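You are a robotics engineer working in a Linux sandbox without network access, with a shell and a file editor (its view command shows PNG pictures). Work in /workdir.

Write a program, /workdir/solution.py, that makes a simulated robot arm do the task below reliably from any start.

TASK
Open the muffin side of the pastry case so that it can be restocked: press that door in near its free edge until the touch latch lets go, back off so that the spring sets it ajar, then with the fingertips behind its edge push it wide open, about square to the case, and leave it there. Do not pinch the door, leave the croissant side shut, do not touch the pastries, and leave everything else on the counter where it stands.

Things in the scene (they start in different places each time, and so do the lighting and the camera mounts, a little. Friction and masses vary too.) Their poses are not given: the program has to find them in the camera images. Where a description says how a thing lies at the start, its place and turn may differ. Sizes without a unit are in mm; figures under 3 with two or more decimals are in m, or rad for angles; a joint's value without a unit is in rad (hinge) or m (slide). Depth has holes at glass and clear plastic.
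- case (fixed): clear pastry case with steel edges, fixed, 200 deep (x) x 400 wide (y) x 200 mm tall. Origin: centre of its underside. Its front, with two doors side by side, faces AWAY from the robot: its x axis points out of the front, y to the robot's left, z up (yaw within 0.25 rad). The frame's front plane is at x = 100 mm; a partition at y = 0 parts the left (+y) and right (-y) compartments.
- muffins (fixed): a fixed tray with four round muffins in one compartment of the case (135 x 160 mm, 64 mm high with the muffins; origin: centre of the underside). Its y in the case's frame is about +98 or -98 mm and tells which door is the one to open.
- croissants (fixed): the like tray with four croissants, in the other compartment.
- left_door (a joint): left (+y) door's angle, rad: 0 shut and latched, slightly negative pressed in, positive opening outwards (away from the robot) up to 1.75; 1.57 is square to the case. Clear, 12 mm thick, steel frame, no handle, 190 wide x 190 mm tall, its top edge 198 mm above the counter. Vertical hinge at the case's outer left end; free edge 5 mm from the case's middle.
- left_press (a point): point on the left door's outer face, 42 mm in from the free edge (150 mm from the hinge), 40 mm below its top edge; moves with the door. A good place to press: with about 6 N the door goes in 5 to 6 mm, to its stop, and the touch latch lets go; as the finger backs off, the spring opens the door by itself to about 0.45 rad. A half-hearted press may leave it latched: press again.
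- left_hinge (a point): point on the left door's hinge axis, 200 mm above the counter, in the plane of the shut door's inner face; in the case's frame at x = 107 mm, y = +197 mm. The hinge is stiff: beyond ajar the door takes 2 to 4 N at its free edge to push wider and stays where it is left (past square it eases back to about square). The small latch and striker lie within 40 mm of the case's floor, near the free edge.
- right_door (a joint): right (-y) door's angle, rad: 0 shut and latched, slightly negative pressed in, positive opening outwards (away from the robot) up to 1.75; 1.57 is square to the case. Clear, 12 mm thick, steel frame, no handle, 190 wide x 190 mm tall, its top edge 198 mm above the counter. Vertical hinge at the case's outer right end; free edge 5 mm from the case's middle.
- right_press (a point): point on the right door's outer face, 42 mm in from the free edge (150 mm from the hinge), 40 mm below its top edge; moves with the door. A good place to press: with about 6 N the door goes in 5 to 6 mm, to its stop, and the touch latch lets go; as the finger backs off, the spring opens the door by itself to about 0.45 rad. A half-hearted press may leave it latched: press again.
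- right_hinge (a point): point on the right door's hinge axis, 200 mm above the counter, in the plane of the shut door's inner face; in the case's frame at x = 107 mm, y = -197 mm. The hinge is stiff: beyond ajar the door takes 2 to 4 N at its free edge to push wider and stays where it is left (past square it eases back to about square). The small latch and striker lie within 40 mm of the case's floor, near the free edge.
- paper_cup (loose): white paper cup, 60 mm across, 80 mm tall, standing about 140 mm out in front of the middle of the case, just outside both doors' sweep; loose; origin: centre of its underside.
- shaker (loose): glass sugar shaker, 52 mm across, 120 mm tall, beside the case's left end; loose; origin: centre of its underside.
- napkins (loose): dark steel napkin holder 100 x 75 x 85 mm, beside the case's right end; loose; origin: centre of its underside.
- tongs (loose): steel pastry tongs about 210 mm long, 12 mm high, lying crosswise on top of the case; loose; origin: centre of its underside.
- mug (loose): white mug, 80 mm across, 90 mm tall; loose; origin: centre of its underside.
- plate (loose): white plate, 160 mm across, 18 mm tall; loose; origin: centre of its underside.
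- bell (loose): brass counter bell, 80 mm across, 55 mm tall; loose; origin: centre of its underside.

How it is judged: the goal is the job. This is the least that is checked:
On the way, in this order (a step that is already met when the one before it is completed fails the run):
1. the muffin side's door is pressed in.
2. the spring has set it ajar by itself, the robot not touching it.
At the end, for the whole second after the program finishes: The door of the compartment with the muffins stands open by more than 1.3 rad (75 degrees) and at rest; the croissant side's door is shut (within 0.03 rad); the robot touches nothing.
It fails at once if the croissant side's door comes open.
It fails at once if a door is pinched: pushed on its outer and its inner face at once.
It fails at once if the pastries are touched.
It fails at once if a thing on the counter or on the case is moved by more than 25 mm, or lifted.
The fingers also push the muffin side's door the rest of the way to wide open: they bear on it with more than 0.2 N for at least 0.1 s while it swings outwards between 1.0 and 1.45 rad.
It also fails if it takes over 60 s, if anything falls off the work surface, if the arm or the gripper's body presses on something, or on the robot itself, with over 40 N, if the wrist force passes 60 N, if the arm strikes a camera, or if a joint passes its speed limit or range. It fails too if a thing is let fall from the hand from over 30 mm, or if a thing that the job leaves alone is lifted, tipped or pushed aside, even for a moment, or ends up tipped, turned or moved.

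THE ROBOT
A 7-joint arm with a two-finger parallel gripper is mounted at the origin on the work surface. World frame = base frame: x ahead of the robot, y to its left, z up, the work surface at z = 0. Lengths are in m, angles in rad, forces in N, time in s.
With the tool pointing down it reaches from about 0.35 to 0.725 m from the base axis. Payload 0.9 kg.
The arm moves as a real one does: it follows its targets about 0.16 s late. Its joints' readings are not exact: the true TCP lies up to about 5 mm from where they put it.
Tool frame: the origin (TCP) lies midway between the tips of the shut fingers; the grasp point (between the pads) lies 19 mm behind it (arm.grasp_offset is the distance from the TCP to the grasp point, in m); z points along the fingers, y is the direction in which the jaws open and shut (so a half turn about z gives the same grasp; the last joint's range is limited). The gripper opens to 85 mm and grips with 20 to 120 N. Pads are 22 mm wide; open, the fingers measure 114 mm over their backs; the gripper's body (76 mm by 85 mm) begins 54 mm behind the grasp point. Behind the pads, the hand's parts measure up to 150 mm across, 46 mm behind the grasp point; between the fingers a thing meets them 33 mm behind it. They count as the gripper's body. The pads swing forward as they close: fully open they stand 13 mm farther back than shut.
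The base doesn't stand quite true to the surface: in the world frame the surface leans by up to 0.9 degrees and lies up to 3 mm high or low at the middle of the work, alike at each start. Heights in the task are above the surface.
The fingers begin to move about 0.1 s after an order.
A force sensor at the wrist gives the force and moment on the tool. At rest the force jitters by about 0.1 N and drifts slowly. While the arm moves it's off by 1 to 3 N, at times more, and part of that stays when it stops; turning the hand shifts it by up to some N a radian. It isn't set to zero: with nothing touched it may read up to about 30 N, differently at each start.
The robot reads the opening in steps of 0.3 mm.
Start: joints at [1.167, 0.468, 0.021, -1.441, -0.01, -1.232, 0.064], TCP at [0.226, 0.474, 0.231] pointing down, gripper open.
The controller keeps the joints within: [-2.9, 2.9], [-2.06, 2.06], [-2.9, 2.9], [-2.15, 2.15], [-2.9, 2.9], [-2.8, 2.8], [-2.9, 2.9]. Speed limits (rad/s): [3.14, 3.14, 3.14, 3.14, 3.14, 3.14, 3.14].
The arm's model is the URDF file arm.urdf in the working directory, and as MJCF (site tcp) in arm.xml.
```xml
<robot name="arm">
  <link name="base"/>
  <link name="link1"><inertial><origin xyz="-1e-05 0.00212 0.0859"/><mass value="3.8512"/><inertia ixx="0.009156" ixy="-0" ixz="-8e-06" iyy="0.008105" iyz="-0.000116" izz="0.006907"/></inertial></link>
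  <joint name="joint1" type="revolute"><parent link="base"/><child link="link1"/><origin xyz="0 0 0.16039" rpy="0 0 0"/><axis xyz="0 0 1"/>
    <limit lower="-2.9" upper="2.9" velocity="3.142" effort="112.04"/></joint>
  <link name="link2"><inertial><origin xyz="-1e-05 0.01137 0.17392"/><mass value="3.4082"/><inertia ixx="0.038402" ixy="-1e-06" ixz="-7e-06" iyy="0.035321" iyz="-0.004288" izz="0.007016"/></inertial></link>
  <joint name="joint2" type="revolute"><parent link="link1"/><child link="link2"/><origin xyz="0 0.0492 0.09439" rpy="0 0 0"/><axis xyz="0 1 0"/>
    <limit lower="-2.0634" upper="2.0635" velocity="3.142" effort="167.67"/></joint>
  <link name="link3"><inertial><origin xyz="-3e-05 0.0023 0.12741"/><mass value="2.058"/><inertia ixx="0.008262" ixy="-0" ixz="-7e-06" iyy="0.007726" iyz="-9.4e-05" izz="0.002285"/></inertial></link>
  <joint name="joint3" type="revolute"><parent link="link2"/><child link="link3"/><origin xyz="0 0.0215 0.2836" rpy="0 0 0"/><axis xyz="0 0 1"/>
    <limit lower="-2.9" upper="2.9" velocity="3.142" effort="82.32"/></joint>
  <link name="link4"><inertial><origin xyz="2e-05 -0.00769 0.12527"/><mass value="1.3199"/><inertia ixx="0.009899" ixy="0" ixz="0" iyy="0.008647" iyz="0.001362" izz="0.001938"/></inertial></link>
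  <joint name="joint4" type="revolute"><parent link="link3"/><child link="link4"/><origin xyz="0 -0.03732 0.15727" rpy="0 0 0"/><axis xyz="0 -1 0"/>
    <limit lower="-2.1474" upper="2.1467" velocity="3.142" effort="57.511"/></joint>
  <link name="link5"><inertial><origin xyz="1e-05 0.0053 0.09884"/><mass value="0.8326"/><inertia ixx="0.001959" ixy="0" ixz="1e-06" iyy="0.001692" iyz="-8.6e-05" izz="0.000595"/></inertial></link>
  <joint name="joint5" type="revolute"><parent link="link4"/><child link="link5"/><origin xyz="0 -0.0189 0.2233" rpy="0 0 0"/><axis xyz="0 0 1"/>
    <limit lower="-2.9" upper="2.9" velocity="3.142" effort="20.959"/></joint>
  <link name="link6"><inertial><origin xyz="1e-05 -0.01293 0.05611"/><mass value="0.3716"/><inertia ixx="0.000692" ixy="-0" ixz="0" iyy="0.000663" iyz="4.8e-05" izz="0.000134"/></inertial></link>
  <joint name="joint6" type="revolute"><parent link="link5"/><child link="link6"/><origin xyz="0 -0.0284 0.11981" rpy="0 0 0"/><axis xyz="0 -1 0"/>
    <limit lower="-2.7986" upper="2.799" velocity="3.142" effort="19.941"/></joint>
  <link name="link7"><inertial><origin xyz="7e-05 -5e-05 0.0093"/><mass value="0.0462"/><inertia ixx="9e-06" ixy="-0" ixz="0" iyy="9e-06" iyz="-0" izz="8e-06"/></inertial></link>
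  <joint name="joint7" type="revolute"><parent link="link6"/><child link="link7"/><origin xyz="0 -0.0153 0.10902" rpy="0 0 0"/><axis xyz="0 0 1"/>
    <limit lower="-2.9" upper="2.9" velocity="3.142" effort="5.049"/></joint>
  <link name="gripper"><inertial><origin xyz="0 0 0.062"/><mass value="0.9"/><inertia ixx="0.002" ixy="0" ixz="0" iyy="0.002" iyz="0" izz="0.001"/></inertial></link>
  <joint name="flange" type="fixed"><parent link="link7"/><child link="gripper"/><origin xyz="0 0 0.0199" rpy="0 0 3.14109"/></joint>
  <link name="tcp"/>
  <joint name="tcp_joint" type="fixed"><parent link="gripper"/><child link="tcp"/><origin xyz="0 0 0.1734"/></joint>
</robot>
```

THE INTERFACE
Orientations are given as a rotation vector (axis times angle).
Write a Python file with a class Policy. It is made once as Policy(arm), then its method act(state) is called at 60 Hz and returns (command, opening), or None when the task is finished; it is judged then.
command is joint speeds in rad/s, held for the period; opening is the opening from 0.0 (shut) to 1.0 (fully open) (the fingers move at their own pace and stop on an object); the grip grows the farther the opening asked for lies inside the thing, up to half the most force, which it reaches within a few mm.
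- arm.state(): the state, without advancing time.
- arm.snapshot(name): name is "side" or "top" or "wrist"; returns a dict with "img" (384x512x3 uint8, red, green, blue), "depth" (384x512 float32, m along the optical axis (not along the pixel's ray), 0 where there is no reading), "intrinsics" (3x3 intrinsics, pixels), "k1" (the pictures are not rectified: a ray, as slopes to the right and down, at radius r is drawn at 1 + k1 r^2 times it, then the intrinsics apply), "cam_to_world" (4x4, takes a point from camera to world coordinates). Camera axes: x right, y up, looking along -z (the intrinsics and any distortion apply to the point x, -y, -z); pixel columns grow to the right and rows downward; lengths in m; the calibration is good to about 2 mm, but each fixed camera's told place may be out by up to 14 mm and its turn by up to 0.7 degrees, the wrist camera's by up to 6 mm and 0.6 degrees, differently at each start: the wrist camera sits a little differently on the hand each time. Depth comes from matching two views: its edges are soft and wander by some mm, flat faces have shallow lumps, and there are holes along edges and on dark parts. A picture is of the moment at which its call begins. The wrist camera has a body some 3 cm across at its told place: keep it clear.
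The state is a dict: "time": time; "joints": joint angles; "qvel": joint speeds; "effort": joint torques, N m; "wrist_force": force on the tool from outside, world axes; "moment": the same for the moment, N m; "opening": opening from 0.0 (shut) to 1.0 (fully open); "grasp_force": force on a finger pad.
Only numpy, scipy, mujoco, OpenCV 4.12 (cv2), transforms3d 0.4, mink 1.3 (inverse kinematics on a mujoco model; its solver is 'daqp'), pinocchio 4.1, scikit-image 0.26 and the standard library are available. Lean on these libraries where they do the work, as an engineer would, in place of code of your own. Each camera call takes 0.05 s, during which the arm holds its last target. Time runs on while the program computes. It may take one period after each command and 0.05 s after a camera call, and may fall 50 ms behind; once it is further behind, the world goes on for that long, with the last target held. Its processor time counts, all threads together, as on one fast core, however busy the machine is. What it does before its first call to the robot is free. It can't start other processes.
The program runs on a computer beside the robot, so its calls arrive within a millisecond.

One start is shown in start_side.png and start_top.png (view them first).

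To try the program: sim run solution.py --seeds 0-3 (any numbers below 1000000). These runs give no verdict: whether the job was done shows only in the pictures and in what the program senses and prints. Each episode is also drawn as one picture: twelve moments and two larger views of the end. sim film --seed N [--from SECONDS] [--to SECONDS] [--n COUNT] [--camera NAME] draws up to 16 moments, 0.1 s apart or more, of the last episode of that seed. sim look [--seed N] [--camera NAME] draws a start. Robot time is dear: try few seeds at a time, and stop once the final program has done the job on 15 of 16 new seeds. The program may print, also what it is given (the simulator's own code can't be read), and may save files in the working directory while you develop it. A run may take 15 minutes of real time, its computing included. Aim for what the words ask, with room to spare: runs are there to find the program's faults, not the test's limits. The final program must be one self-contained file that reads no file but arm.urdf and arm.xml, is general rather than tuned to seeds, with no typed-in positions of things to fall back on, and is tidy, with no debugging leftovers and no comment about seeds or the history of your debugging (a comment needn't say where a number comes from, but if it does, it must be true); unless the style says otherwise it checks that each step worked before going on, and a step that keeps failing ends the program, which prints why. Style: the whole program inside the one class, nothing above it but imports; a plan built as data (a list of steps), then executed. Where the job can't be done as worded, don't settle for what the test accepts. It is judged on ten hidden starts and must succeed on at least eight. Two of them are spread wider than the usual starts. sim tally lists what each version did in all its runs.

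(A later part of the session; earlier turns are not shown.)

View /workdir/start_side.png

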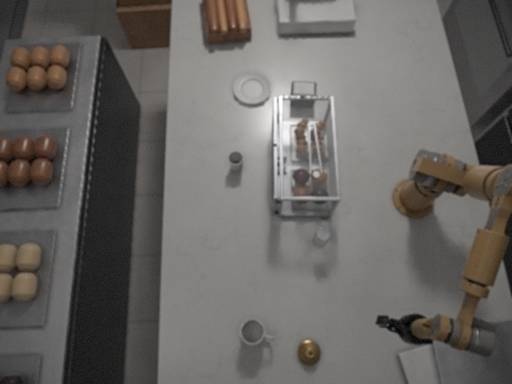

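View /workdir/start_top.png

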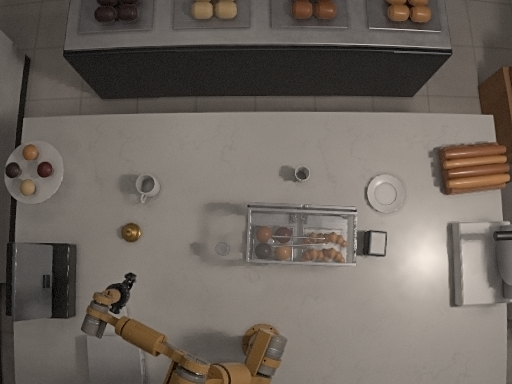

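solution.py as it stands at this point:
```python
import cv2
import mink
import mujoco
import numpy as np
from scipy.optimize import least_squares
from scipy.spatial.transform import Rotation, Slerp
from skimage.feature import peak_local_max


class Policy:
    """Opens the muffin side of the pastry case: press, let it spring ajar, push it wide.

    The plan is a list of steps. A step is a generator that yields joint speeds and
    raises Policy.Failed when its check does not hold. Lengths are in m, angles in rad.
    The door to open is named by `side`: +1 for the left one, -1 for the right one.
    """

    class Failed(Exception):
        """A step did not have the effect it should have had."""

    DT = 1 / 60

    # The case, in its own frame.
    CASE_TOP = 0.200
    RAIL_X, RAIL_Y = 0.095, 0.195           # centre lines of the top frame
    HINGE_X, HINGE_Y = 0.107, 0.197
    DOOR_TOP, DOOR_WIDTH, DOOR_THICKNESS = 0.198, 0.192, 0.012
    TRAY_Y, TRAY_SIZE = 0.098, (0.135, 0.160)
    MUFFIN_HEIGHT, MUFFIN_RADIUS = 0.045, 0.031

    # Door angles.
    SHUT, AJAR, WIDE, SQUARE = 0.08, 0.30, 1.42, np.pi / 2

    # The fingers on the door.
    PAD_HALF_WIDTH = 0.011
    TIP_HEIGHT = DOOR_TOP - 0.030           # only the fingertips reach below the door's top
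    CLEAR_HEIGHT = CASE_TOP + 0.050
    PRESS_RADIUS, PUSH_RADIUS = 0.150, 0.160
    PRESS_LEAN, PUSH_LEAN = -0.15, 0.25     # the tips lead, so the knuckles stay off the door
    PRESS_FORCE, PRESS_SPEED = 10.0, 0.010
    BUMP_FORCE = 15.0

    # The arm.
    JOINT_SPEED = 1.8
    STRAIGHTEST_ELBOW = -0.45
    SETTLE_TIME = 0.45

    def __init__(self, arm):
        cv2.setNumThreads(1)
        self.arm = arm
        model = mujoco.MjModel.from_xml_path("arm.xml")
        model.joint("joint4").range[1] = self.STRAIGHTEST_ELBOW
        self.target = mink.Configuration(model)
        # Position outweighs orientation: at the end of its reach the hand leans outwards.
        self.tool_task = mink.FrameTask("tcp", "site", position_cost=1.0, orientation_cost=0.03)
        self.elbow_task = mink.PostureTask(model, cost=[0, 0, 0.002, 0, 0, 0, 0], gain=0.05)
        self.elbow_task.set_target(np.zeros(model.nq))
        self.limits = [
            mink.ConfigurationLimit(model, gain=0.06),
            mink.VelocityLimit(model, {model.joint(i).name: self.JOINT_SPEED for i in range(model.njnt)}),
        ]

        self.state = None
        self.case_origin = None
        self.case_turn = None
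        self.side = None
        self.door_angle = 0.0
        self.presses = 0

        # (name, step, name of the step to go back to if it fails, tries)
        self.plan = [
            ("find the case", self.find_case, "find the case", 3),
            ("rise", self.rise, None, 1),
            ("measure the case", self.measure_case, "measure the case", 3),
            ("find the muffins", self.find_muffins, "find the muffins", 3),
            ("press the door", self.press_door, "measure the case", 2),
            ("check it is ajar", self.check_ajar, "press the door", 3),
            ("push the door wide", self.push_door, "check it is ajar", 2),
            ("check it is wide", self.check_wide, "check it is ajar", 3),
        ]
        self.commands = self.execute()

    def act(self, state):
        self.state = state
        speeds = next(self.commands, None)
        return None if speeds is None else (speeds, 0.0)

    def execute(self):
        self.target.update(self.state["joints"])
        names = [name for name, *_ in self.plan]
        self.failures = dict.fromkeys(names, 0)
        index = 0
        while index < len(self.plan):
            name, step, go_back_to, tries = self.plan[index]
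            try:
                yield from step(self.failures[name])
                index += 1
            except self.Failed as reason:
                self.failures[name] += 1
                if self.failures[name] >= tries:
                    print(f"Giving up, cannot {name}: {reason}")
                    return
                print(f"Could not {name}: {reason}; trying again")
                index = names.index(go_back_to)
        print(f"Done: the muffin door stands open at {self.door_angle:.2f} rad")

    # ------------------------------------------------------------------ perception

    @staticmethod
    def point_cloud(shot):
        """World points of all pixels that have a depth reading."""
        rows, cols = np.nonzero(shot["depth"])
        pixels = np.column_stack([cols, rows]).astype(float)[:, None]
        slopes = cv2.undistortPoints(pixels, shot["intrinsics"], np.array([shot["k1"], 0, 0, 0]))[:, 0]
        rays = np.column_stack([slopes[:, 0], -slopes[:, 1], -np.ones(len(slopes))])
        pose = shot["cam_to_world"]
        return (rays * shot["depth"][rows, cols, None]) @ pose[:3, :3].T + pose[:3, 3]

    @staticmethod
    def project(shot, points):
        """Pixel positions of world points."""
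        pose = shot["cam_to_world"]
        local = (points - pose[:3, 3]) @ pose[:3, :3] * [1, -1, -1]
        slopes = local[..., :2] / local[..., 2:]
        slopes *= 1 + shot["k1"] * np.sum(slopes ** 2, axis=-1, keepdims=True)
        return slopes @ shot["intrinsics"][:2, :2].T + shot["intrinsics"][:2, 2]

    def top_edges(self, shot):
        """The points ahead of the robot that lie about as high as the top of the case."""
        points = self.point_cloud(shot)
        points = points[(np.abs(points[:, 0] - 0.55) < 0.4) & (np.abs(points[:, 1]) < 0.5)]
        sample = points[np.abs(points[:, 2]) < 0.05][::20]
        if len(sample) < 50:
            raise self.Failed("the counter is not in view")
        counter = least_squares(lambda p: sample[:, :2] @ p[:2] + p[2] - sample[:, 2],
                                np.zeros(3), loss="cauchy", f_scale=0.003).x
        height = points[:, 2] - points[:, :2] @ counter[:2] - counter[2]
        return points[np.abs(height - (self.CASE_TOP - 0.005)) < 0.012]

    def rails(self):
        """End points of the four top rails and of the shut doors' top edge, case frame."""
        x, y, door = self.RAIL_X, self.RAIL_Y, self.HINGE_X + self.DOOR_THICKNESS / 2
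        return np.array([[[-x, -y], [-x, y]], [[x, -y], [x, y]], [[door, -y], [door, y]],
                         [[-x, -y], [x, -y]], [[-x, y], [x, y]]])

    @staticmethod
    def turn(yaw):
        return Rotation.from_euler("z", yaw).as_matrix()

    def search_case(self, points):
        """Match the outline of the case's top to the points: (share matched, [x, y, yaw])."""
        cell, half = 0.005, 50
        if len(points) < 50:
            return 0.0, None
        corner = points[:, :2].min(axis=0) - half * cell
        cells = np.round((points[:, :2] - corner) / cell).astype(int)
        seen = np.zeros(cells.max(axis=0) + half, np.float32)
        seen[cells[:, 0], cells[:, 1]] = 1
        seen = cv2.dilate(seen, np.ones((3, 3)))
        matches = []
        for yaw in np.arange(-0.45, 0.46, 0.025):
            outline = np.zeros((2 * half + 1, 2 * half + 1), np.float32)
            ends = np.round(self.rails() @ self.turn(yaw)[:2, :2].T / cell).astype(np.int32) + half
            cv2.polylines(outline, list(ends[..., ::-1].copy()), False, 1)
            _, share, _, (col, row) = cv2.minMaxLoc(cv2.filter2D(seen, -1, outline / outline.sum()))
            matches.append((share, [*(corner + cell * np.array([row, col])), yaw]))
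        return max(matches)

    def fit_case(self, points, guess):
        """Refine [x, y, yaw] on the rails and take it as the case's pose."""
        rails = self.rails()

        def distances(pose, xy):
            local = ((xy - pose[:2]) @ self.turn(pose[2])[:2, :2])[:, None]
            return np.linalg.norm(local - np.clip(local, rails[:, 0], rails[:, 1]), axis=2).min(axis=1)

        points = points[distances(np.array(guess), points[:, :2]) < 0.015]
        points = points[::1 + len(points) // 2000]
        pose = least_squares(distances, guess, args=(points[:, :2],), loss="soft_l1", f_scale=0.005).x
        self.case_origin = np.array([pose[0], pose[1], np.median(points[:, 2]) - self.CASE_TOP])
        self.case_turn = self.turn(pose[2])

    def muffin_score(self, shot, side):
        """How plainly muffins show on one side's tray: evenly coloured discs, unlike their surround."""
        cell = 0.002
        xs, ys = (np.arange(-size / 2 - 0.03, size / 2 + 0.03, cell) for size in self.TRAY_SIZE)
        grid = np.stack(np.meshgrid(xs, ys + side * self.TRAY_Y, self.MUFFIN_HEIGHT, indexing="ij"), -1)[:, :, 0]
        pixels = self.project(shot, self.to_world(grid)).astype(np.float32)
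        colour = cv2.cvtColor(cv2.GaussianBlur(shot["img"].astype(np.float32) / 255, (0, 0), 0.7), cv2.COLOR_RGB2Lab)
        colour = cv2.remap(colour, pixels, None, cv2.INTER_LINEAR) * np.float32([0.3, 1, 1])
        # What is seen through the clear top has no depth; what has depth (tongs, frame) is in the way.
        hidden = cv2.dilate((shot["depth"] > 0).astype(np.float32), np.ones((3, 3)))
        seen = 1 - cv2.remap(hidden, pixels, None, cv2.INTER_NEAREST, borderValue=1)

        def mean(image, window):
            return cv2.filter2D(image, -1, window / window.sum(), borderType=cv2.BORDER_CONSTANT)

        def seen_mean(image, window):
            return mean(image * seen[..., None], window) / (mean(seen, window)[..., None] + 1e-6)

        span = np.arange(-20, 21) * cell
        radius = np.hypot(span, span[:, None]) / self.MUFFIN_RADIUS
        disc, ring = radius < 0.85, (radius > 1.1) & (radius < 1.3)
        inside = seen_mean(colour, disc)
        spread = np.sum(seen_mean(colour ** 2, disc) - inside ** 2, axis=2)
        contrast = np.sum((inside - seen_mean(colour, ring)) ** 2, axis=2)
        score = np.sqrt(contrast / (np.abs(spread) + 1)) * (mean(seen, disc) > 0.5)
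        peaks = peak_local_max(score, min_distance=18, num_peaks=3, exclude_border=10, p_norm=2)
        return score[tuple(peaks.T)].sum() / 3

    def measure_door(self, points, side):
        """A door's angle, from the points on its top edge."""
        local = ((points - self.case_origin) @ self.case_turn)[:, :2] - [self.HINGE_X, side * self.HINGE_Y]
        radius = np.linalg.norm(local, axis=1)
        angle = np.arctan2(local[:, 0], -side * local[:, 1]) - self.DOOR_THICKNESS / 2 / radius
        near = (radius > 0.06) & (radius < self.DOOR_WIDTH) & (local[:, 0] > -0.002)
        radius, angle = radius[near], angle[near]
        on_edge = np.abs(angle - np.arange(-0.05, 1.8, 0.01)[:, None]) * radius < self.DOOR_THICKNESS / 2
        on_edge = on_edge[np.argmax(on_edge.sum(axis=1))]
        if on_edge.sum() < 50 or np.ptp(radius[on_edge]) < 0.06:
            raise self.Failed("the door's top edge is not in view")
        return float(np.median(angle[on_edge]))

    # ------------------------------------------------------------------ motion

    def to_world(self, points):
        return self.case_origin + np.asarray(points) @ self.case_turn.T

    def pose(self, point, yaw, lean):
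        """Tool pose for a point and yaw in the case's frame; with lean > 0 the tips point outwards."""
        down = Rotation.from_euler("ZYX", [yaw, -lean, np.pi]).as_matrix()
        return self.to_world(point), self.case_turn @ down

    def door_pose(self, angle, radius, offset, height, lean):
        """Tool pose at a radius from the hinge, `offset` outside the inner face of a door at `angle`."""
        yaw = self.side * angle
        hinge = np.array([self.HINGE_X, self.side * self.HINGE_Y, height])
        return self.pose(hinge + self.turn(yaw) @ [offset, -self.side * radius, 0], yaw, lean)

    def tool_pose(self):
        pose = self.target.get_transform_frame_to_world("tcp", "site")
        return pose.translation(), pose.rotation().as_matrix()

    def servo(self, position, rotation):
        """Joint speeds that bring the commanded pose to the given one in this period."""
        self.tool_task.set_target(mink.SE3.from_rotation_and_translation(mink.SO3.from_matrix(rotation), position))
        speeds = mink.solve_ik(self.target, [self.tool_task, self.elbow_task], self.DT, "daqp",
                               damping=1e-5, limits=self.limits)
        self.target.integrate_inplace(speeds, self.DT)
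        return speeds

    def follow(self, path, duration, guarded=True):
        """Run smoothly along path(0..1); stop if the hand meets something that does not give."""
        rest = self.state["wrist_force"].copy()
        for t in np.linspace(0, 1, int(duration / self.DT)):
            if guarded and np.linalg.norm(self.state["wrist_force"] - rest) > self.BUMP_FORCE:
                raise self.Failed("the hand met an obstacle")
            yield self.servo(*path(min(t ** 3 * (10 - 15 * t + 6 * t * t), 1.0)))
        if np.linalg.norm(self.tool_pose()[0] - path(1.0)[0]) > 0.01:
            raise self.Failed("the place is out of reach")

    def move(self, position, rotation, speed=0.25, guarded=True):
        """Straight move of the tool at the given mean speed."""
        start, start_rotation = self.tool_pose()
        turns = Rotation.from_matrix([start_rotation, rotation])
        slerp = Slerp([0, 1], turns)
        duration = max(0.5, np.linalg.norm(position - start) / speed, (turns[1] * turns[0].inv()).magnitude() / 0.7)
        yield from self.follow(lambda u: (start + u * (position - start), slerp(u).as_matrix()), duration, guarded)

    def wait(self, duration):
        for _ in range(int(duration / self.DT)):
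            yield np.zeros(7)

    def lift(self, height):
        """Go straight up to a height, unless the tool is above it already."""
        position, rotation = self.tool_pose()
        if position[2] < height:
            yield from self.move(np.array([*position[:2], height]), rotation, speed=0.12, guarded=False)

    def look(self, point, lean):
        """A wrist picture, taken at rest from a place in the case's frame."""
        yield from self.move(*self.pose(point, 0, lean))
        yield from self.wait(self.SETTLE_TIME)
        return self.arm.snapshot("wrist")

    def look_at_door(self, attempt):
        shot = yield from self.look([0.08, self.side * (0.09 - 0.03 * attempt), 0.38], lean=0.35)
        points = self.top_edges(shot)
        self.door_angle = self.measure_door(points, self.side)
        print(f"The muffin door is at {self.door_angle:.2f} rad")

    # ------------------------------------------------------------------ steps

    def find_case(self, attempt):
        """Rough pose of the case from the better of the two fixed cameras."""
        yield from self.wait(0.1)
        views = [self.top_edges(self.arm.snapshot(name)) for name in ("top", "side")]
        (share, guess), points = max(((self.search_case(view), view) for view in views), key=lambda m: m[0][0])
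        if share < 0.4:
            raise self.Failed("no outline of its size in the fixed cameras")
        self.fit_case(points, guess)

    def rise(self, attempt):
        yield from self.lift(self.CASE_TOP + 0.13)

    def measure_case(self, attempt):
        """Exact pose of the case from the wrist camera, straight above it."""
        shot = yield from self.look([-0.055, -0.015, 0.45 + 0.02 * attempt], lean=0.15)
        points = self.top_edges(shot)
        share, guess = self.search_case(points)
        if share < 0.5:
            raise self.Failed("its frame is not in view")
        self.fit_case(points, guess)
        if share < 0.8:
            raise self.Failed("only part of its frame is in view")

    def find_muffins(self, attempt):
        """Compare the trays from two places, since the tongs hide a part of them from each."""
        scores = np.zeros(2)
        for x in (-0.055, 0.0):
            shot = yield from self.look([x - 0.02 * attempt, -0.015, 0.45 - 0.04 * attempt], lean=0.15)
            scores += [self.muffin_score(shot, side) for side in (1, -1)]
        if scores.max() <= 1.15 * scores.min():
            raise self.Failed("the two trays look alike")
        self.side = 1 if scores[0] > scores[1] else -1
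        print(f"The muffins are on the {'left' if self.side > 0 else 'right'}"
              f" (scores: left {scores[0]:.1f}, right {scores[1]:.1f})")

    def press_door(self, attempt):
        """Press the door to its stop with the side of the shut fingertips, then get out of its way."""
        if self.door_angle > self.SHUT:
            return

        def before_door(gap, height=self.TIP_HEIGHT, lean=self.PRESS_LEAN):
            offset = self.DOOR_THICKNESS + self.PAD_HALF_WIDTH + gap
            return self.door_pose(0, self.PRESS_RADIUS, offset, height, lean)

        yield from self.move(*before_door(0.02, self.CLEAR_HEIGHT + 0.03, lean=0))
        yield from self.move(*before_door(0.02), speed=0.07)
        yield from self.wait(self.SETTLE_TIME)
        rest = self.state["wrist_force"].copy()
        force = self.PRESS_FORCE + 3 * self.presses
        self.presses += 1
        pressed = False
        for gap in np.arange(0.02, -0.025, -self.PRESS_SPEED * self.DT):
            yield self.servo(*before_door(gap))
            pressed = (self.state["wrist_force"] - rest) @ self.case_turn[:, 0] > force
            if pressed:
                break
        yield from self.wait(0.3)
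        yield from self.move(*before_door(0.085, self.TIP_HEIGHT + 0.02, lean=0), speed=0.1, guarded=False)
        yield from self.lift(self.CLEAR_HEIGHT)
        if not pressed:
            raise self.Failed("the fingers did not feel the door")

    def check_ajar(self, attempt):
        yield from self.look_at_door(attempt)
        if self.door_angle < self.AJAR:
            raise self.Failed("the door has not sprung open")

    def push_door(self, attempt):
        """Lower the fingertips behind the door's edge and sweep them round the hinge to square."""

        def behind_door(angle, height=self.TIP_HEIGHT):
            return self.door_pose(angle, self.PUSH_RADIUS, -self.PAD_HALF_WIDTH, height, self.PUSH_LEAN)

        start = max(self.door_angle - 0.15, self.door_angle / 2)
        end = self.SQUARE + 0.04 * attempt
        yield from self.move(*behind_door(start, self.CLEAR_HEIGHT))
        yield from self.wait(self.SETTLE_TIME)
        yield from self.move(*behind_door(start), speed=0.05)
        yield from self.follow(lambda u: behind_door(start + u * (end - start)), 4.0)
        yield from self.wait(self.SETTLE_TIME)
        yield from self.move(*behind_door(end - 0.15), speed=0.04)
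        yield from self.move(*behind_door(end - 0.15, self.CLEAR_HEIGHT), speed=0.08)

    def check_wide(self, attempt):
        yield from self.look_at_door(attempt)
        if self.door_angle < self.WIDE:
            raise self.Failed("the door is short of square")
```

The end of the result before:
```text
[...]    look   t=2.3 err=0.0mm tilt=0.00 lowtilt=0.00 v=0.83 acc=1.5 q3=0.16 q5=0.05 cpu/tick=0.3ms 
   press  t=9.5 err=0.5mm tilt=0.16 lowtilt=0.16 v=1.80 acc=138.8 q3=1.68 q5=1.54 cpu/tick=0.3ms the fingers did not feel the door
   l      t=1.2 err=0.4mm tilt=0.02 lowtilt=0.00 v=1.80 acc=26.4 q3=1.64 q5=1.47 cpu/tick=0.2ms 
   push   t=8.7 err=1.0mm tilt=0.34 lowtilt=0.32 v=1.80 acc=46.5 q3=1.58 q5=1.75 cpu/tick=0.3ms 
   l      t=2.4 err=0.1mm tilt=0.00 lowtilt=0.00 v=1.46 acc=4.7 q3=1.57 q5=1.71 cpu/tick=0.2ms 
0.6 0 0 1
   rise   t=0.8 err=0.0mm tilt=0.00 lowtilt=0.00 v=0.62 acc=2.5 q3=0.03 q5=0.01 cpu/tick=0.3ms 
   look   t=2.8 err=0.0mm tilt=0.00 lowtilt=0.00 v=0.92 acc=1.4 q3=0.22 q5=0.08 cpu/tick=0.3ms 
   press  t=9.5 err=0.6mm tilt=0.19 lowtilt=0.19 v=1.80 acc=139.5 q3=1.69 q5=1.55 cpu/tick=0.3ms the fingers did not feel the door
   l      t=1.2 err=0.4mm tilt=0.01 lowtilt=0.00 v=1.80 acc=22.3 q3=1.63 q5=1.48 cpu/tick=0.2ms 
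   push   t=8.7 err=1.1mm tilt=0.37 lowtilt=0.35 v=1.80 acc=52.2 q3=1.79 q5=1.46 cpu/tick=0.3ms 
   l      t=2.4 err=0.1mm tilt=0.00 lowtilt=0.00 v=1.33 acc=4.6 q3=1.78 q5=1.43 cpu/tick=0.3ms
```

```bash
cd /workdir; sed -i 's/cost=\[0, 0, 0.002, 0, 0, 0, 0\], gain=0.05/cost=[0, 0, 1, 0, 0, 0, 0], gain=0.05/; s/def move(self, position, rotation, speed=0.25/def move(self, position, rotation, speed=0.16/' solution.py; python3 dev/reach.py | grep -v rise | cut -c1-90
```

```text
0.47 0 0 1
   look   t=3.8 err=0.0mm tilt=0.00 lowtilt=0.00 v=0.74 acc=0.8 q3=0.00 q5=0.03 cpu/tick=0
   press  t=10.2 err=0.0mm tilt=0.00 lowtilt=0.00 v=0.69 acc=4.4 q3=0.00 q5=0.02 cpu/tick=
   l      t=1.6 err=0.0mm tilt=0.00 lowtilt=0.00 v=1.25 acc=4.6 q3=0.00 q5=0.10 cpu/tick=0
   push   t=9.1 err=0.2mm tilt=0.07 lowtilt=0.04 v=1.06 acc=3.5 q3=0.00 q5=0.24 cpu/tick=0
   l      t=2.5 err=0.0mm tilt=0.00 lowtilt=0.00 v=1.52 acc=2.6 q3=0.00 q5=0.24 cpu/tick=0
0.38 0 0 1
   look   t=3.6 err=0.0mm tilt=0.00 lowtilt=0.00 v=0.80 acc=1.0 q3=0.00 q5=0.04 cpu/tick=0
   press  t=10.2 err=0.0mm tilt=0.00 lowtilt=0.00 v=0.67 acc=3.7 q3=0.00 q5=0.02 cpu/tick=
   l      t=1.6 err=0.0mm tilt=0.00 lowtilt=0.00 v=0.90 acc=2.7 q3=0.00 q5=0.12 cpu/tick=0
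   push   t=9.1 err=0.0mm tilt=0.00 lowtilt=0.00 v=1.18 acc=4.0 q3=0.00 q5=0.25 cpu/tick=0
   l      t=2.5 err=0.0mm tilt=0.00 lowtilt=0.00 v=1.59 acc=2.7 q3=0.00 q5=0.24 cpu/tick=0
0.38 0.15 -0.25 -1
   look   t=2.7 err=0.0mm tilt=0.00 lowtilt=0.00 v=0.72 acc=1.2 q3=0.00 q5=0.11 cpu/tick=0
   press  t=10.1 err=0.0mm tilt=0.00 lowtilt=0.00 v=0.59 acc=3.7 q3=0.00 q5=0.11 cpu/tick=
   l      t=1.6 err=0.0mm tilt=0.00 lowtilt=0.00 v=0.92 acc=2.7 q3=0.00 q5=0.19 cpu/tick=0
   push   t=9.1 err=0.0mm tilt=0.00 lowtilt=0.00 v=0.77 acc=2.7 q3=0.00 q5=0.29 cpu/tick=0
   l      t=2.5 err=0.0mm tilt=0.00 lowtilt=0.00 v=1.11 acc=1.9 q3=0.00 q5=0.29 cpu/tick=0
0.53 -0.1 -0.25 -1
   look   t=4.4 err=0.0mm tilt=0.00 lowtilt=0.00 v=0.75 acc=0.6 q3=0.00 q5=0.04 cpu/tick=0
   press  t=10.1 err=0.3mm tilt=0.09 lowtilt=0.09 v=0.86 acc=9.0 q3=0.00 q5=0.02 cpu/tick=
   l      t=1.6 err=0.0mm tilt=0.00 lowtilt=0.00 v=1.16 acc=4.7 q3=0.00 q5=0.02 cpu/tick=0
   push   t=9.1 err=0.7mm tilt=0.25 lowtilt=0.22 v=0.93 acc=3.1 q3=0.00 q5=0.28 cpu/tick=0
   l      t=2.4 err=0.0mm tilt=0.00 lowtilt=0.00 v=1.48 acc=2.5 q3=0.00 q5=0.28 cpu/tick=0
0.53 -0.1 -0.25 1
   look   t=4.4 err=0.0mm tilt=0.00 lowtilt=0.00 v=0.75 acc=0.6 q3=0.00 q5=0.04 cpu/tick=0
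   press  t=10.2 err=0.3mm tilt=0.10 lowtilt=0.10 v=0.90 acc=7.8 q3=0.00 q5=0.02 cpu/tick=
   l      t=1.6 err=0.0mm tilt=0.00 lowtilt=0.00 v=1.12 acc=4.4 q3=0.00 q5=0.10 cpu/tick=0
   push   t=9.1 err=0.9mm tilt=0.29 lowtilt=0.27 v=0.99 acc=3.3 q3=0.00 q5=0.24 cpu/tick=0
   l      t=2.4 err=0.0mm tilt=0.00 lowtilt=0.00 v=1.56 acc=2.5 q3=0.00 q5=0.23 cpu/tick=0
0.53 0.13 -0.25 1
   look   t=3.2 err=0.0mm tilt=0.00 lowtilt=0.00 v=0.59 acc=0.7 q3=0.00 q5=0.09 cpu/tick=0
   press  t=10.2 err=0.3mm tilt=0.11 lowtilt=0.11 v=0.95 acc=6.3 q3=0.00 q5=0.09 cpu/tick=
   l      t=1.6 err=0.0mm tilt=0.00 lowtilt=0.00 v=0.87 acc=3.4 q3=0.00 q5=0.23 cpu/tick=0
   push   t=9.1 err=1.0mm tilt=0.32 lowtilt=0.32 v=0.99 acc=3.4 q3=0.00 q5=0.23 cpu/tick=0
   l      t=2.4 err=0.0mm tilt=0.00 lowtilt=0.00 v=1.71 acc=2.9 q3=0.00 q5=0.23 cpu/tick=0
0.53 -0.13 0.25 -1
   look   t=4.8 err=0.0mm tilt=0.00 lowtilt=0.00 v=0.81 acc=0.6 q3=0.00 q5=0.08 cpu/tick=0
   press  t=10.1 err=0.3mm tilt=0.11 lowtilt=0.11 v=0.88 acc=5.9 q3=0.00 q5=0.08 cpu/tick=
   l      t=1.6 err=0.0mm tilt=0.00 lowtilt=0.00 v=0.81 acc=3.3 q3=0.00 q5=0.20 cpu/tick=0
   push   t=9.1 err=0.9mm tilt=0.31 lowtilt=0.30 v=0.98 acc=3.3 q3=0.00 q5=0.28 cpu/tick=0
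   l      t=2.4 err=0.1mm tilt=0.00 lowtilt=0.00 v=1.71 acc=2.9 q3=0.00 q5=0.26 cpu/tick=0
0.57 0.16 -0.25 1
   look   t=3.2 err=0.0mm tilt=0.00 lowtilt=0.00 v=0.56 acc=0.6 q3=0.00 q5=0.09 cpu/tick=0
   press  t=10.2 err=0.7mm tilt=0.24 lowtilt=0.24 v=0.91 acc=4.0 q3=0.00 q5=0.09 cpu/tick=
   l      t=1.6 err=0.0mm tilt=0.00 lowtilt=0.00 v=0.49 acc=2.0 q3=0.00 q5=0.23 cpu/tick=0
   push   t=9.2 err=1.5mm tilt=0.47 lowtilt=0.47 v=0.92 acc=3.1 q3=0.00 q5=0.23 cpu/tick=0
   l      t=2.4 err=0.0mm tilt=0.00 lowtilt=0.00 v=1.66 acc=3.1 q3=0.00 q5=0.23 cpu/tick=0
0.57 -0.16 0.25 -1
   look   t=5.0 err=0.0mm tilt=0.00 lowtilt=0.00 v=0.78 acc=0.6 q3=0.00 q5=0.08 cpu/tick=0
   press  t=10.1 err=0.7mm tilt=0.24 lowtilt=0.24 v=0.77 acc=3.5 q3=0.00 q5=0.08 cpu/tick=
   l      t=1.6 err=0.0mm tilt=0.00 lowtilt=0.00 v=0.49 acc=1.8 q3=0.00 q5=0.20 cpu/tick=0
   push   t=9.1 err=1.4mm tilt=0.45 lowtilt=0.45 v=0.91 acc=3.1 q3=0.00 q5=0.31 cpu/tick=0
   l      t=2.4 err=0.1mm tilt=0.00 lowtilt=0.00 v=1.72 acc=3.2 q3=0.00 q5=0.28 cpu/tick=0
0.57 0.16 0.25 -1
   look   t=3.4 err=0.0mm tilt=0.00 lowtilt=0.00 v=0.61 acc=0.6 q3=0.00 q5=0.02 cpu/tick=0
   press  t=10.1 err=0.7mm tilt=0.25 lowtilt=0.25 v=0.95 acc=4.1 q3=0.00 q5=0.03 cpu/tick=
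   l      t=1.6 err=0.0mm tilt=0.00 lowtilt=0.00 v=0.82 acc=3.3 q3=0.00 q5=0.03 cpu/tick=0
   push   t=9.1 err=1.2mm tilt=0.42 lowtilt=0.40 v=0.88 acc=3.0 q3=0.00 q5=0.31 cpu/tick=0
   l      t=2.4 err=0.0mm tilt=0.00 lowtilt=0.00 v=1.54 acc=2.6 q3=0.00 q5=0.31 cpu/tick=0
0.6 0 0 1
   look   t=4.2 err=0.0mm tilt=0.00 lowtilt=0.00 v=0.66 acc=0.6 q3=0.00 q5=0.03 cpu/tick=0
   press  t=10.2 err=0.8mm tilt=0.28 lowtilt=0.28 v=0.89 acc=3.9 q3=0.00 q5=0.03 cpu/tick=
   l      t=1.6 err=0.0mm tilt=0.00 lowtilt=0.00 v=0.76 acc=3.0 q3=0.00 q5=0.07 cpu/tick=0
   push   t=9.1 err=1.4mm tilt=0.47 lowtilt=0.45 v=0.90 acc=3.0 q3=0.00 q5=0.23 cpu/tick=0
   l      t=2.4 err=0.0mm tilt=0.00 lowtilt=0.00 v=1.52 acc=2.6 q3=0.00 q5=0.22 cpu/tick=0
```

```bash
cd /workdir; cat > dev/tail.py <<'E'


import os, pickle
_P = Policy
class Policy(_P):
    def __init__(s, arm):
        class A:
            def snapshot(_, n):
                x = arm.snapshot(n); s.shots.append((n, s.state['time'], x)); return x
        s.shots = []; s.log = []
        super().__init__(A())
    def act(s, st):
        r = super().act(st)
        s.log.append((st['time'], *st['joints'], *s.target.q, *st['wrist_force'], st['opening']))
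        if r is None:
            f = '/workdir/data/r%03d.pkl' % len(os.listdir('/workdir/data'))
            print(f, s.case_origin.round(3), round(np.arcsin(s.case_turn[1, 0]), 3))
            pickle.dump(dict(shots=s.shots, log=np.array(s.log), o=s.case_origin, R=s.case_turn, side=s.side), open(f, 'wb'))
        return r
E
cat > dev/run.sh <<'E'
cat solution.py dev/tail.py > dev/logged.py; sim run dev/logged.py --seeds $1
E
sh dev/run.sh 0-1
```

```text
seed 0: ran (30.56 s, 0.81 s of it while the program computed)
  peaks (forces smoothed over 0.04 s; joint_speed as a share of its limit): {'wrist_N': 14.28, 'joint_speed': 0.43}
  printed:
    The muffins are on the right (scores: left 4.6, right 7.2)
    The muffin door is at 0.44 rad
    The muffin door is at 1.53 rad
    Done: the muffin door stands open at 1.53 rad
    /workdir/data/r004.pkl [ 0.519 -0.101  0.002] -0.256
seed 1: ran (29.57 s, 0.91 s of it while the program computed)
  peaks (forces smoothed over 0.04 s; joint_speed as a share of its limit): {'wrist_N': 14.49, 'joint_speed': 0.42}
  printed:
    The muffins are on the right (scores: left 3.6, right 6.6)
    The muffin door is at 0.43 rad
    The muffin door is at 1.52 rad
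    Done: the muffin door stands open at 1.52 rad
    /workdir/data/r005.pkl [0.423 0.122 0.002] 0.212
seed 0 drawn, picture: /workdir/pics/film_7_0.png
seed 1 drawn, picture: /workdir/pics/film_7_1.png
2 run
```

View /workdir/pics/film_7_0.png

```bash
cd /workdir; cat > dev/tr.py <<'E'
import sys,pickle,numpy as np,mujoco
m=mujoco.MjModel.from_xml_path('arm.xml');D=mujoco.MjData(m)
def fk(q): D.qpos[:]=q;mujoco.mj_kinematics(m,D);return D.site_xpos[0].copy()
d=pickle.load(open(sys.argv[1],'rb'));L=d['log'];f0=None
for r in L[::int(sys.argv[2])]:
    a=(fk(r[1:8])-d['o'])@d['R'];b=(fk(r[8:15])-d['o'])@d['R']
    if a[2]<.21 and r[0]>3:
        if f0 is None:f0=r[15:18]
        print('%.2f'%r[0],(a*1e3).round(1),((b-a)*1e3).round(1),((r[15:18]-f0)@d['R']).round(1))
E
python3 dev/tr.py data/r004.pkl 6
```

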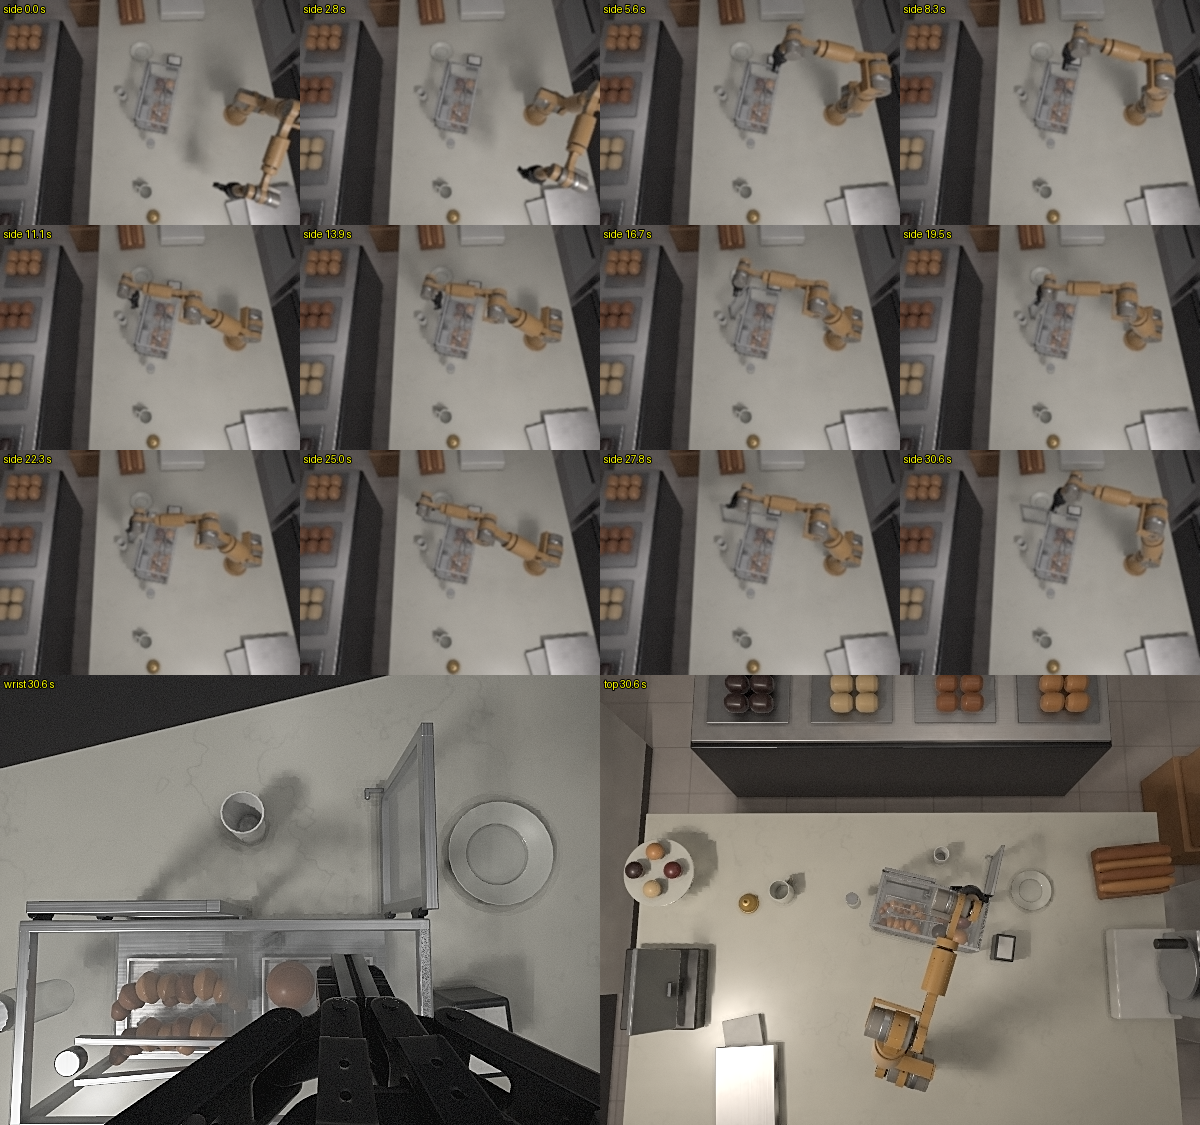

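```text
10.86 [149.1 -47.  198.4] [  0.9   0.  -16.8] [0. 0. 0.]
10.96 [149.4 -47.  187.7] [  0.6  -0.  -13.1] [ 1.6  1.3 -0.1]
11.06 [150.2 -47.  179.8] [-0.2 -0.  -9.4] [1.  1.4 0.5]
11.16 [150.6 -47.  174.1] [-0.6 -0.  -5.7] [-0.3  1.3 -0. ]
11.26 [150.5 -47.  170.8] [-0.5 -0.  -2.7] [0.3 0.5 0.5]
11.36 [150.5 -47.  169.4] [-0.5 -0.  -1.4] [0.2 0.8 0.4]
11.46 [150.5 -47.  169.1] [-0.5 -0.  -1.1] [0.6 1.  0.5]
11.56 [150.4 -47.  169. ] [-0.4 -0.  -1. ] [0.3 0.9 0.6]
11.66 [150.4 -47.  168.9] [-0.4 -0.  -0.9] [0.4 0.9 0.7]
11.76 [150.4 -47.  168.8] [-0.5 -0.  -0.8] [0.4 1.  0.6]
11.86 [150.3 -47.  168.8] [-1.5 -0.  -0.8] [0.4 1.2 0.7]
11.96 [150.  -47.  168.4] [-2.2 -0.  -0.4] [1.  1.  0.6]
12.06 [148.8 -47.  166.5] [-2.  -0.   1.5] [ 0.5  1.3 -0.1]
12.16 [147.7 -47.  166.8] [-1.8  0.   1.2] [0.6 1.2 0.1]
12.26 [146.8 -47.  167.8] [-1.9  0.   0.2] [0.4 1.6 0.6]
12.36 [145.8 -47.1 168.3] [-2.   0.1 -0.3] [0.6 1.4 0.3]
12.46 [144.8 -47.1 168.5] [-2.   0.1 -0.5] [0.  1.3 0.6]
12.56 [143.8 -47.1 168.6] [-2.   0.1 -0.6] [0.5 1.5 0.5]
12.66 [142.8 -47.1 168.6] [-2.   0.1 -0.6] [0.8 1.1 0.8]
12.76 [141.8 -47.1 168.6] [-2.   0.1 -0.6] [0.4 1.1 0.8]
12.86 [140.8 -47.2 168.6] [-2.   0.2 -0.6] [0.5 1.1 0.4]
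12.96 [139.8 -47.2 168.6] [-2.   0.2 -0.6] [0.8 1.  0.9]
13.06 [138.8 -47.2 168.6] [-2.   0.2 -0.6] [0.7 1.1 0.6]
13.16 [137.8 -47.2 168.6] [-2.   0.2 -0.6] [0.8 1.  0.8]
13.26 [136.8 -47.3 168.6] [-2.   0.3 -0.6] [0.6 1.1 0.5]
13.36 [135.8 -47.3 168.6] [-2.   0.3 -0.6] [0.6 1.  0.4]
13.46 [134.8 -47.3 168.6] [-2.   0.3 -0.6] [0.2 1.2 0.8]
13.56 [134.6 -47.3 168.7] [-2.7  0.3 -0.7] [ 3.2  1.  -0.3]
13.66 [134.  -47.3 168.7] [-3.1  0.3 -0.7] [ 4.9  0.7 -0.8]
13.76 [133.1 -47.2 168.7] [-3.2  0.2 -0.7] [ 6.4  1.3 -1.1]
13.86 [132.1 -47.1 168.7] [-3.2  0.1 -0.7] [ 6.   1.5 -1. ]
13.96 [131.1 -47.1 168.8] [-3.3  0.1 -0.8] [ 5.7  1.6 -0.4]
14.06 [130.1 -47.1 168.8] [-3.3  0.1 -0.8] [ 6.2  2.5 -0.8]
14.16 [129.2 -47.  168.8] [-3.3  0.  -0.8] [ 6.4  2.6 -0.8]
14.26 [128.9 -47.  168.8] [-4.1  0.  -0.8] [ 9.2  2.2 -2. ]
14.36 [128.8 -47.  168.9] [-4.3 -0.  -0.9] [11.8  2.2 -2.8]
14.46 [128.8 -47.  168.9] [-4.3 -0.  -0.9] [13.6  2.1 -3.7]
14.56 [128.8 -47.  168.9] [-4.3 -0.  -0.9] [14.1  2.  -3.4]
14.66 [128.8 -47.  168.9] [-4.2 -0.  -0.9] [14.   2.1 -3.6]
14.76 [128.8 -47.  168.9] [-1.1 -0.  -0.2] [14.2  2.1 -3.6]
14.86 [129.  -47.  169.2] [ 7.7 -0.   1.5] [ 7.6  1.7 -7.1]
14.96 [130.8 -47.  171.9] [20.7  0.   2.1] [-0.6  0.7  0.7]
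15.06 [142.  -46.8 175.1] [27.7 -0.2  2.8] [0.2 0.9 1.1]
15.16 [157.4 -46.5 178.1] [30.5 -0.5  3.9] [-0.4  1.3 -0. ]
15.26 [173.5 -46.1 181.5] [29.1 -0.9  3.8] [ 0.2  1.  -0.1]
15.36 [189.7 -46.4 185. ] [22.  -0.6  2.2] [ 1.4  0.2 -0. ]
15.46 [202.1 -46.9 187.9] [12.6 -0.1  0. ] [1.  2.1 1.6]
15.56 [209.7 -47.3 189.1] [ 5.2  0.3 -0.9] [1.  0.2 0.8]
15.66 [213.1 -47.5 189. ] [1.8 0.5 6.9] [1.5 1.  0. ]
15.76 [214.8 -47.7 191.3] [-0.1  0.7 24.8] [1.6 1.2 0.2]
15.86 [214.5 -47.4 200.3] [ 0.2  0.4 37. ] [ 1.2  1.7 -1.5]
20.11 [142.3 -40.4 209.1] [ -0.4  -0.1 -16.2] [1.7 0.  0.8]
20.21 [142.2 -40.4 199.8] [ -0.4  -0.1 -15.1] [-0.1  0.6  1.4]
20.31 [142.2 -40.4 191.2] [ -0.3  -0.1 -13.1] [0.6 1.5 0.4]
20.41 [142.2 -40.3 183.7] [ -0.3  -0.1 -10.6] [0.4 1.3 0.8]
20.51 [142.1 -40.5 177.7] [-0.3  0.  -7.7] [0.2 0.5 0.5]
20.61 [142.1 -40.6 173.3] [-0.3  0.1 -4.9] [1.  1.1 0.5]
20.71 [142.2 -40.6 170.7] [-0.3  0.1 -2.7] [0.7 0.9 0.2]
20.81 [142.2 -40.6 169.5] [-0.4  0.1 -1.5] [0.2 0.7 0.9]
20.91 [142.3 -40.6 169.1] [-0.3  0.1 -1.1] [0.5 0.9 0.8]
21.01 [142.3 -40.6 169. ] [-0.  0. -1.] [0.3 0.9 0.9]
21.11 [142.3 -40.7 168.6] [ 0.8 -0.  -0.6] [0.8 0.9 1.3]
21.21 [142.2 -40.9 167.8] [ 2.1 -0.1  0.2] [0.6 0.6 1.3]
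21.31 [143.  -41.2 167.5] [ 3.1 -0.2  0.5] [-0.   0.9  0.5]
21.41 [144.8 -41.6 168. ] [ 3.7 -0.5 -0. ] [0.1 1.7 1.3]
21.51 [147.1 -42.  168.4] [ 4.5 -1.  -0.4] [-0.   1.1  0.3]
21.61 [149.9 -42.6 168.6] [ 5.6 -1.5 -0.6] [0.3 1.4 0.6]
21.71 [153.3 -43.6 168.7] [ 6.7 -2.1 -0.7] [0.2 0.5 0.5]
21.81 [157.4 -44.8 168.7] [ 7.7 -2.7 -0.7] [0.6 1.3 0.8]
21.91 [162.1 -46.4 168.7] [ 8.8 -3.4 -0.7] [0.6 0.7 2.2]
22.01 [167.4 -48.3 168.7] [ 9.7 -4.5 -0.7] [0.3 1.5 1.2]
22.11 [173.1 -50.2 168.7] [10.7 -6.  -0.7] [1.8 0.8 1.3]
22.21 [179.4 -52.4 168.7] [11.3 -7.8 -0.7] [-0.6  0.5  0.3]
22.31 [186.1 -54.7 168.6] [ 11.8 -10.1  -0.6] [0.1 1.3 1.1]
22.41 [193.1 -58.4 168.6] [ 12.1 -11.7  -0.6] [-0.8  0.5  0.6]
22.51 [200.2 -63.  168.6] [ 12.  -13.   -0.6] [-0.8  1.   1.5]
22.61 [207.5 -68.2 168.6] [ 11.8 -14.3  -0.6] [-2.   0.4  1.6]
22.71 [214.7 -74.  168.6] [ 11.3 -15.4  -0.6] [0.2 1.8 1.2]
22.81 [221.6 -80.3 168.6] [ 10.6 -16.5  -0.6] [-0.6  1.7 -0. ]
22.91 [228.3 -87.1 168.5] [  9.7 -17.3  -0.5] [-0.7  2.3  2.1]
23.01 [234.7 -94.5 168.5] [  8.5 -17.9  -0.5] [-1.7  2.6  1.1]
23.11 [ 240.5 -102.1  168.4] [  7.3 -18.2  -0.4] [-0.8  2.6  1.8]
23.21 [ 245.6 -109.7  168.3] [  6.1 -18.6  -0.3] [-0.1  3.2  1.5]
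23.31 [ 250.1 -117.3  168.2] [  5.1 -18.7  -0.2] [0.1 2.9 0.9]
23.41 [ 253.9 -124.9  168.1] [  4.  -18.5  -0.2] [1.4 2.9 1.1]
23.51 [ 256.6 -132.5  168.1] [  3.6 -18.   -0.2] [0.7 4.5 0.5]
23.61 [ 258.7 -139.7  168. ] [  3.2 -17.2  -0.1] [2.  3.4 0.3]
23.71 [ 261.  -146.5  168.1] [  2.3 -16.3  -0.2] [0.6 2.6 1.7]
23.81 [ 262.8 -152.7  168.1] [  1.6 -15.3  -0.2] [2.8 3.8 0.5]
23.91 [ 264.2 -158.6  168.2] [  0.9 -14.   -0.3] [2.6 3.  0.6]
24.01 [ 265.1 -165.2  168.3] [  0.4 -11.3  -0.4] [1.8 3.6 0.5]
24.11 [ 265.6 -171.3  168.4] [ 0.3 -8.3 -0.6] [2.5 4.4 0.4]
24.21 [ 266.  -176.1  168.6] [ 0.2 -5.9 -0.7] [2.5 3.2 0.7]
24.31 [ 266.2 -179.7  168.6] [ 0.1 -4.1 -0.8] [2.9 2.9 0.3]
24.41 [ 266.4 -182.2  168.7] [-0.  -2.7 -0.8] [2.5 3.2 0.5]
24.51 [ 266.6 -183.9  168.7] [-0.1 -1.6 -0.9] [2.4 2.7 0.6]
24.61 [ 266.6 -185.   168.7] [-0.2 -0.8 -0.9] [2.9 3.6 0.7]
24.71 [ 266.7 -185.7  168.8] [-0.2 -0.3 -0.9] [2.3 3.2 0.4]
24.81 [ 266.7 -185.9  168.8] [-0.2 -0.  -0.9] [2.1 3.4 0.4]
24.91 [ 266.7 -186.   168.8] [-0.2  0.1 -0.9] [2.2 3.5 0.5]
25.01 [ 266.7 -186.1  168.8] [-0.2  0.1 -0.9] [2.2 3.4 0.6]
25.11 [ 266.7 -186.1  168.8] [-0.2  0.2 -0.9] [2.4 3.4 0.2]
25.21 [ 266.7 -186.1  168.8] [-0.2  0.2 -0.9] [2.4 3.5 0.7]
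25.31 [ 266.7 -186.1  168.8] [-0.4  1.2 -0.9] [2.5 3.4 0.6]
25.41 [ 266.7 -186.1  168.8] [-1.   5.9 -0.9] [2.  3.8 0.3]
25.51 [ 266.4 -186.   168.7] [-1.8 13.3 -0.9] [2.7 1.6 0.6]
25.61 [ 264.5 -183.2  168.2] [-0.8 17.3 -0.3] [ 0.5 -0.9  0.6]
25.71 [ 263.7 -176.5  167.5] [-0.5 14.   0.4] [-0.9  0.1  1.1]
25.81 [ 263.1 -170.1  166.8] [0.  7.9 1.1] [-0.1  0.   0.9]
25.91 [ 263.  -166.   166.4] [0.2 3.8 2.6] [0.1 0.4 1.2]
26.01 [ 263.  -164.2  167. ] [0.2 2.  6.7] [-0.2 -0.1  1. ]
26.11 [ 263.1 -163.4  170.4] [ 0.1  1.3 12.7] [ 0.8 -0.3  1.1]
26.21 [ 263.1 -163.   177.4] [-0.   0.8 18.9] [ 0.  -0.5 -0.3]
26.31 [ 263.2 -162.5  188.3] [-0.2  0.3 23.1] [0.3 0.2 0. ]
26.41 [ 263.3 -161.9  202. ] [-0.3 -0.3 24.1] [ 1.2 -0.5  0.8]
```

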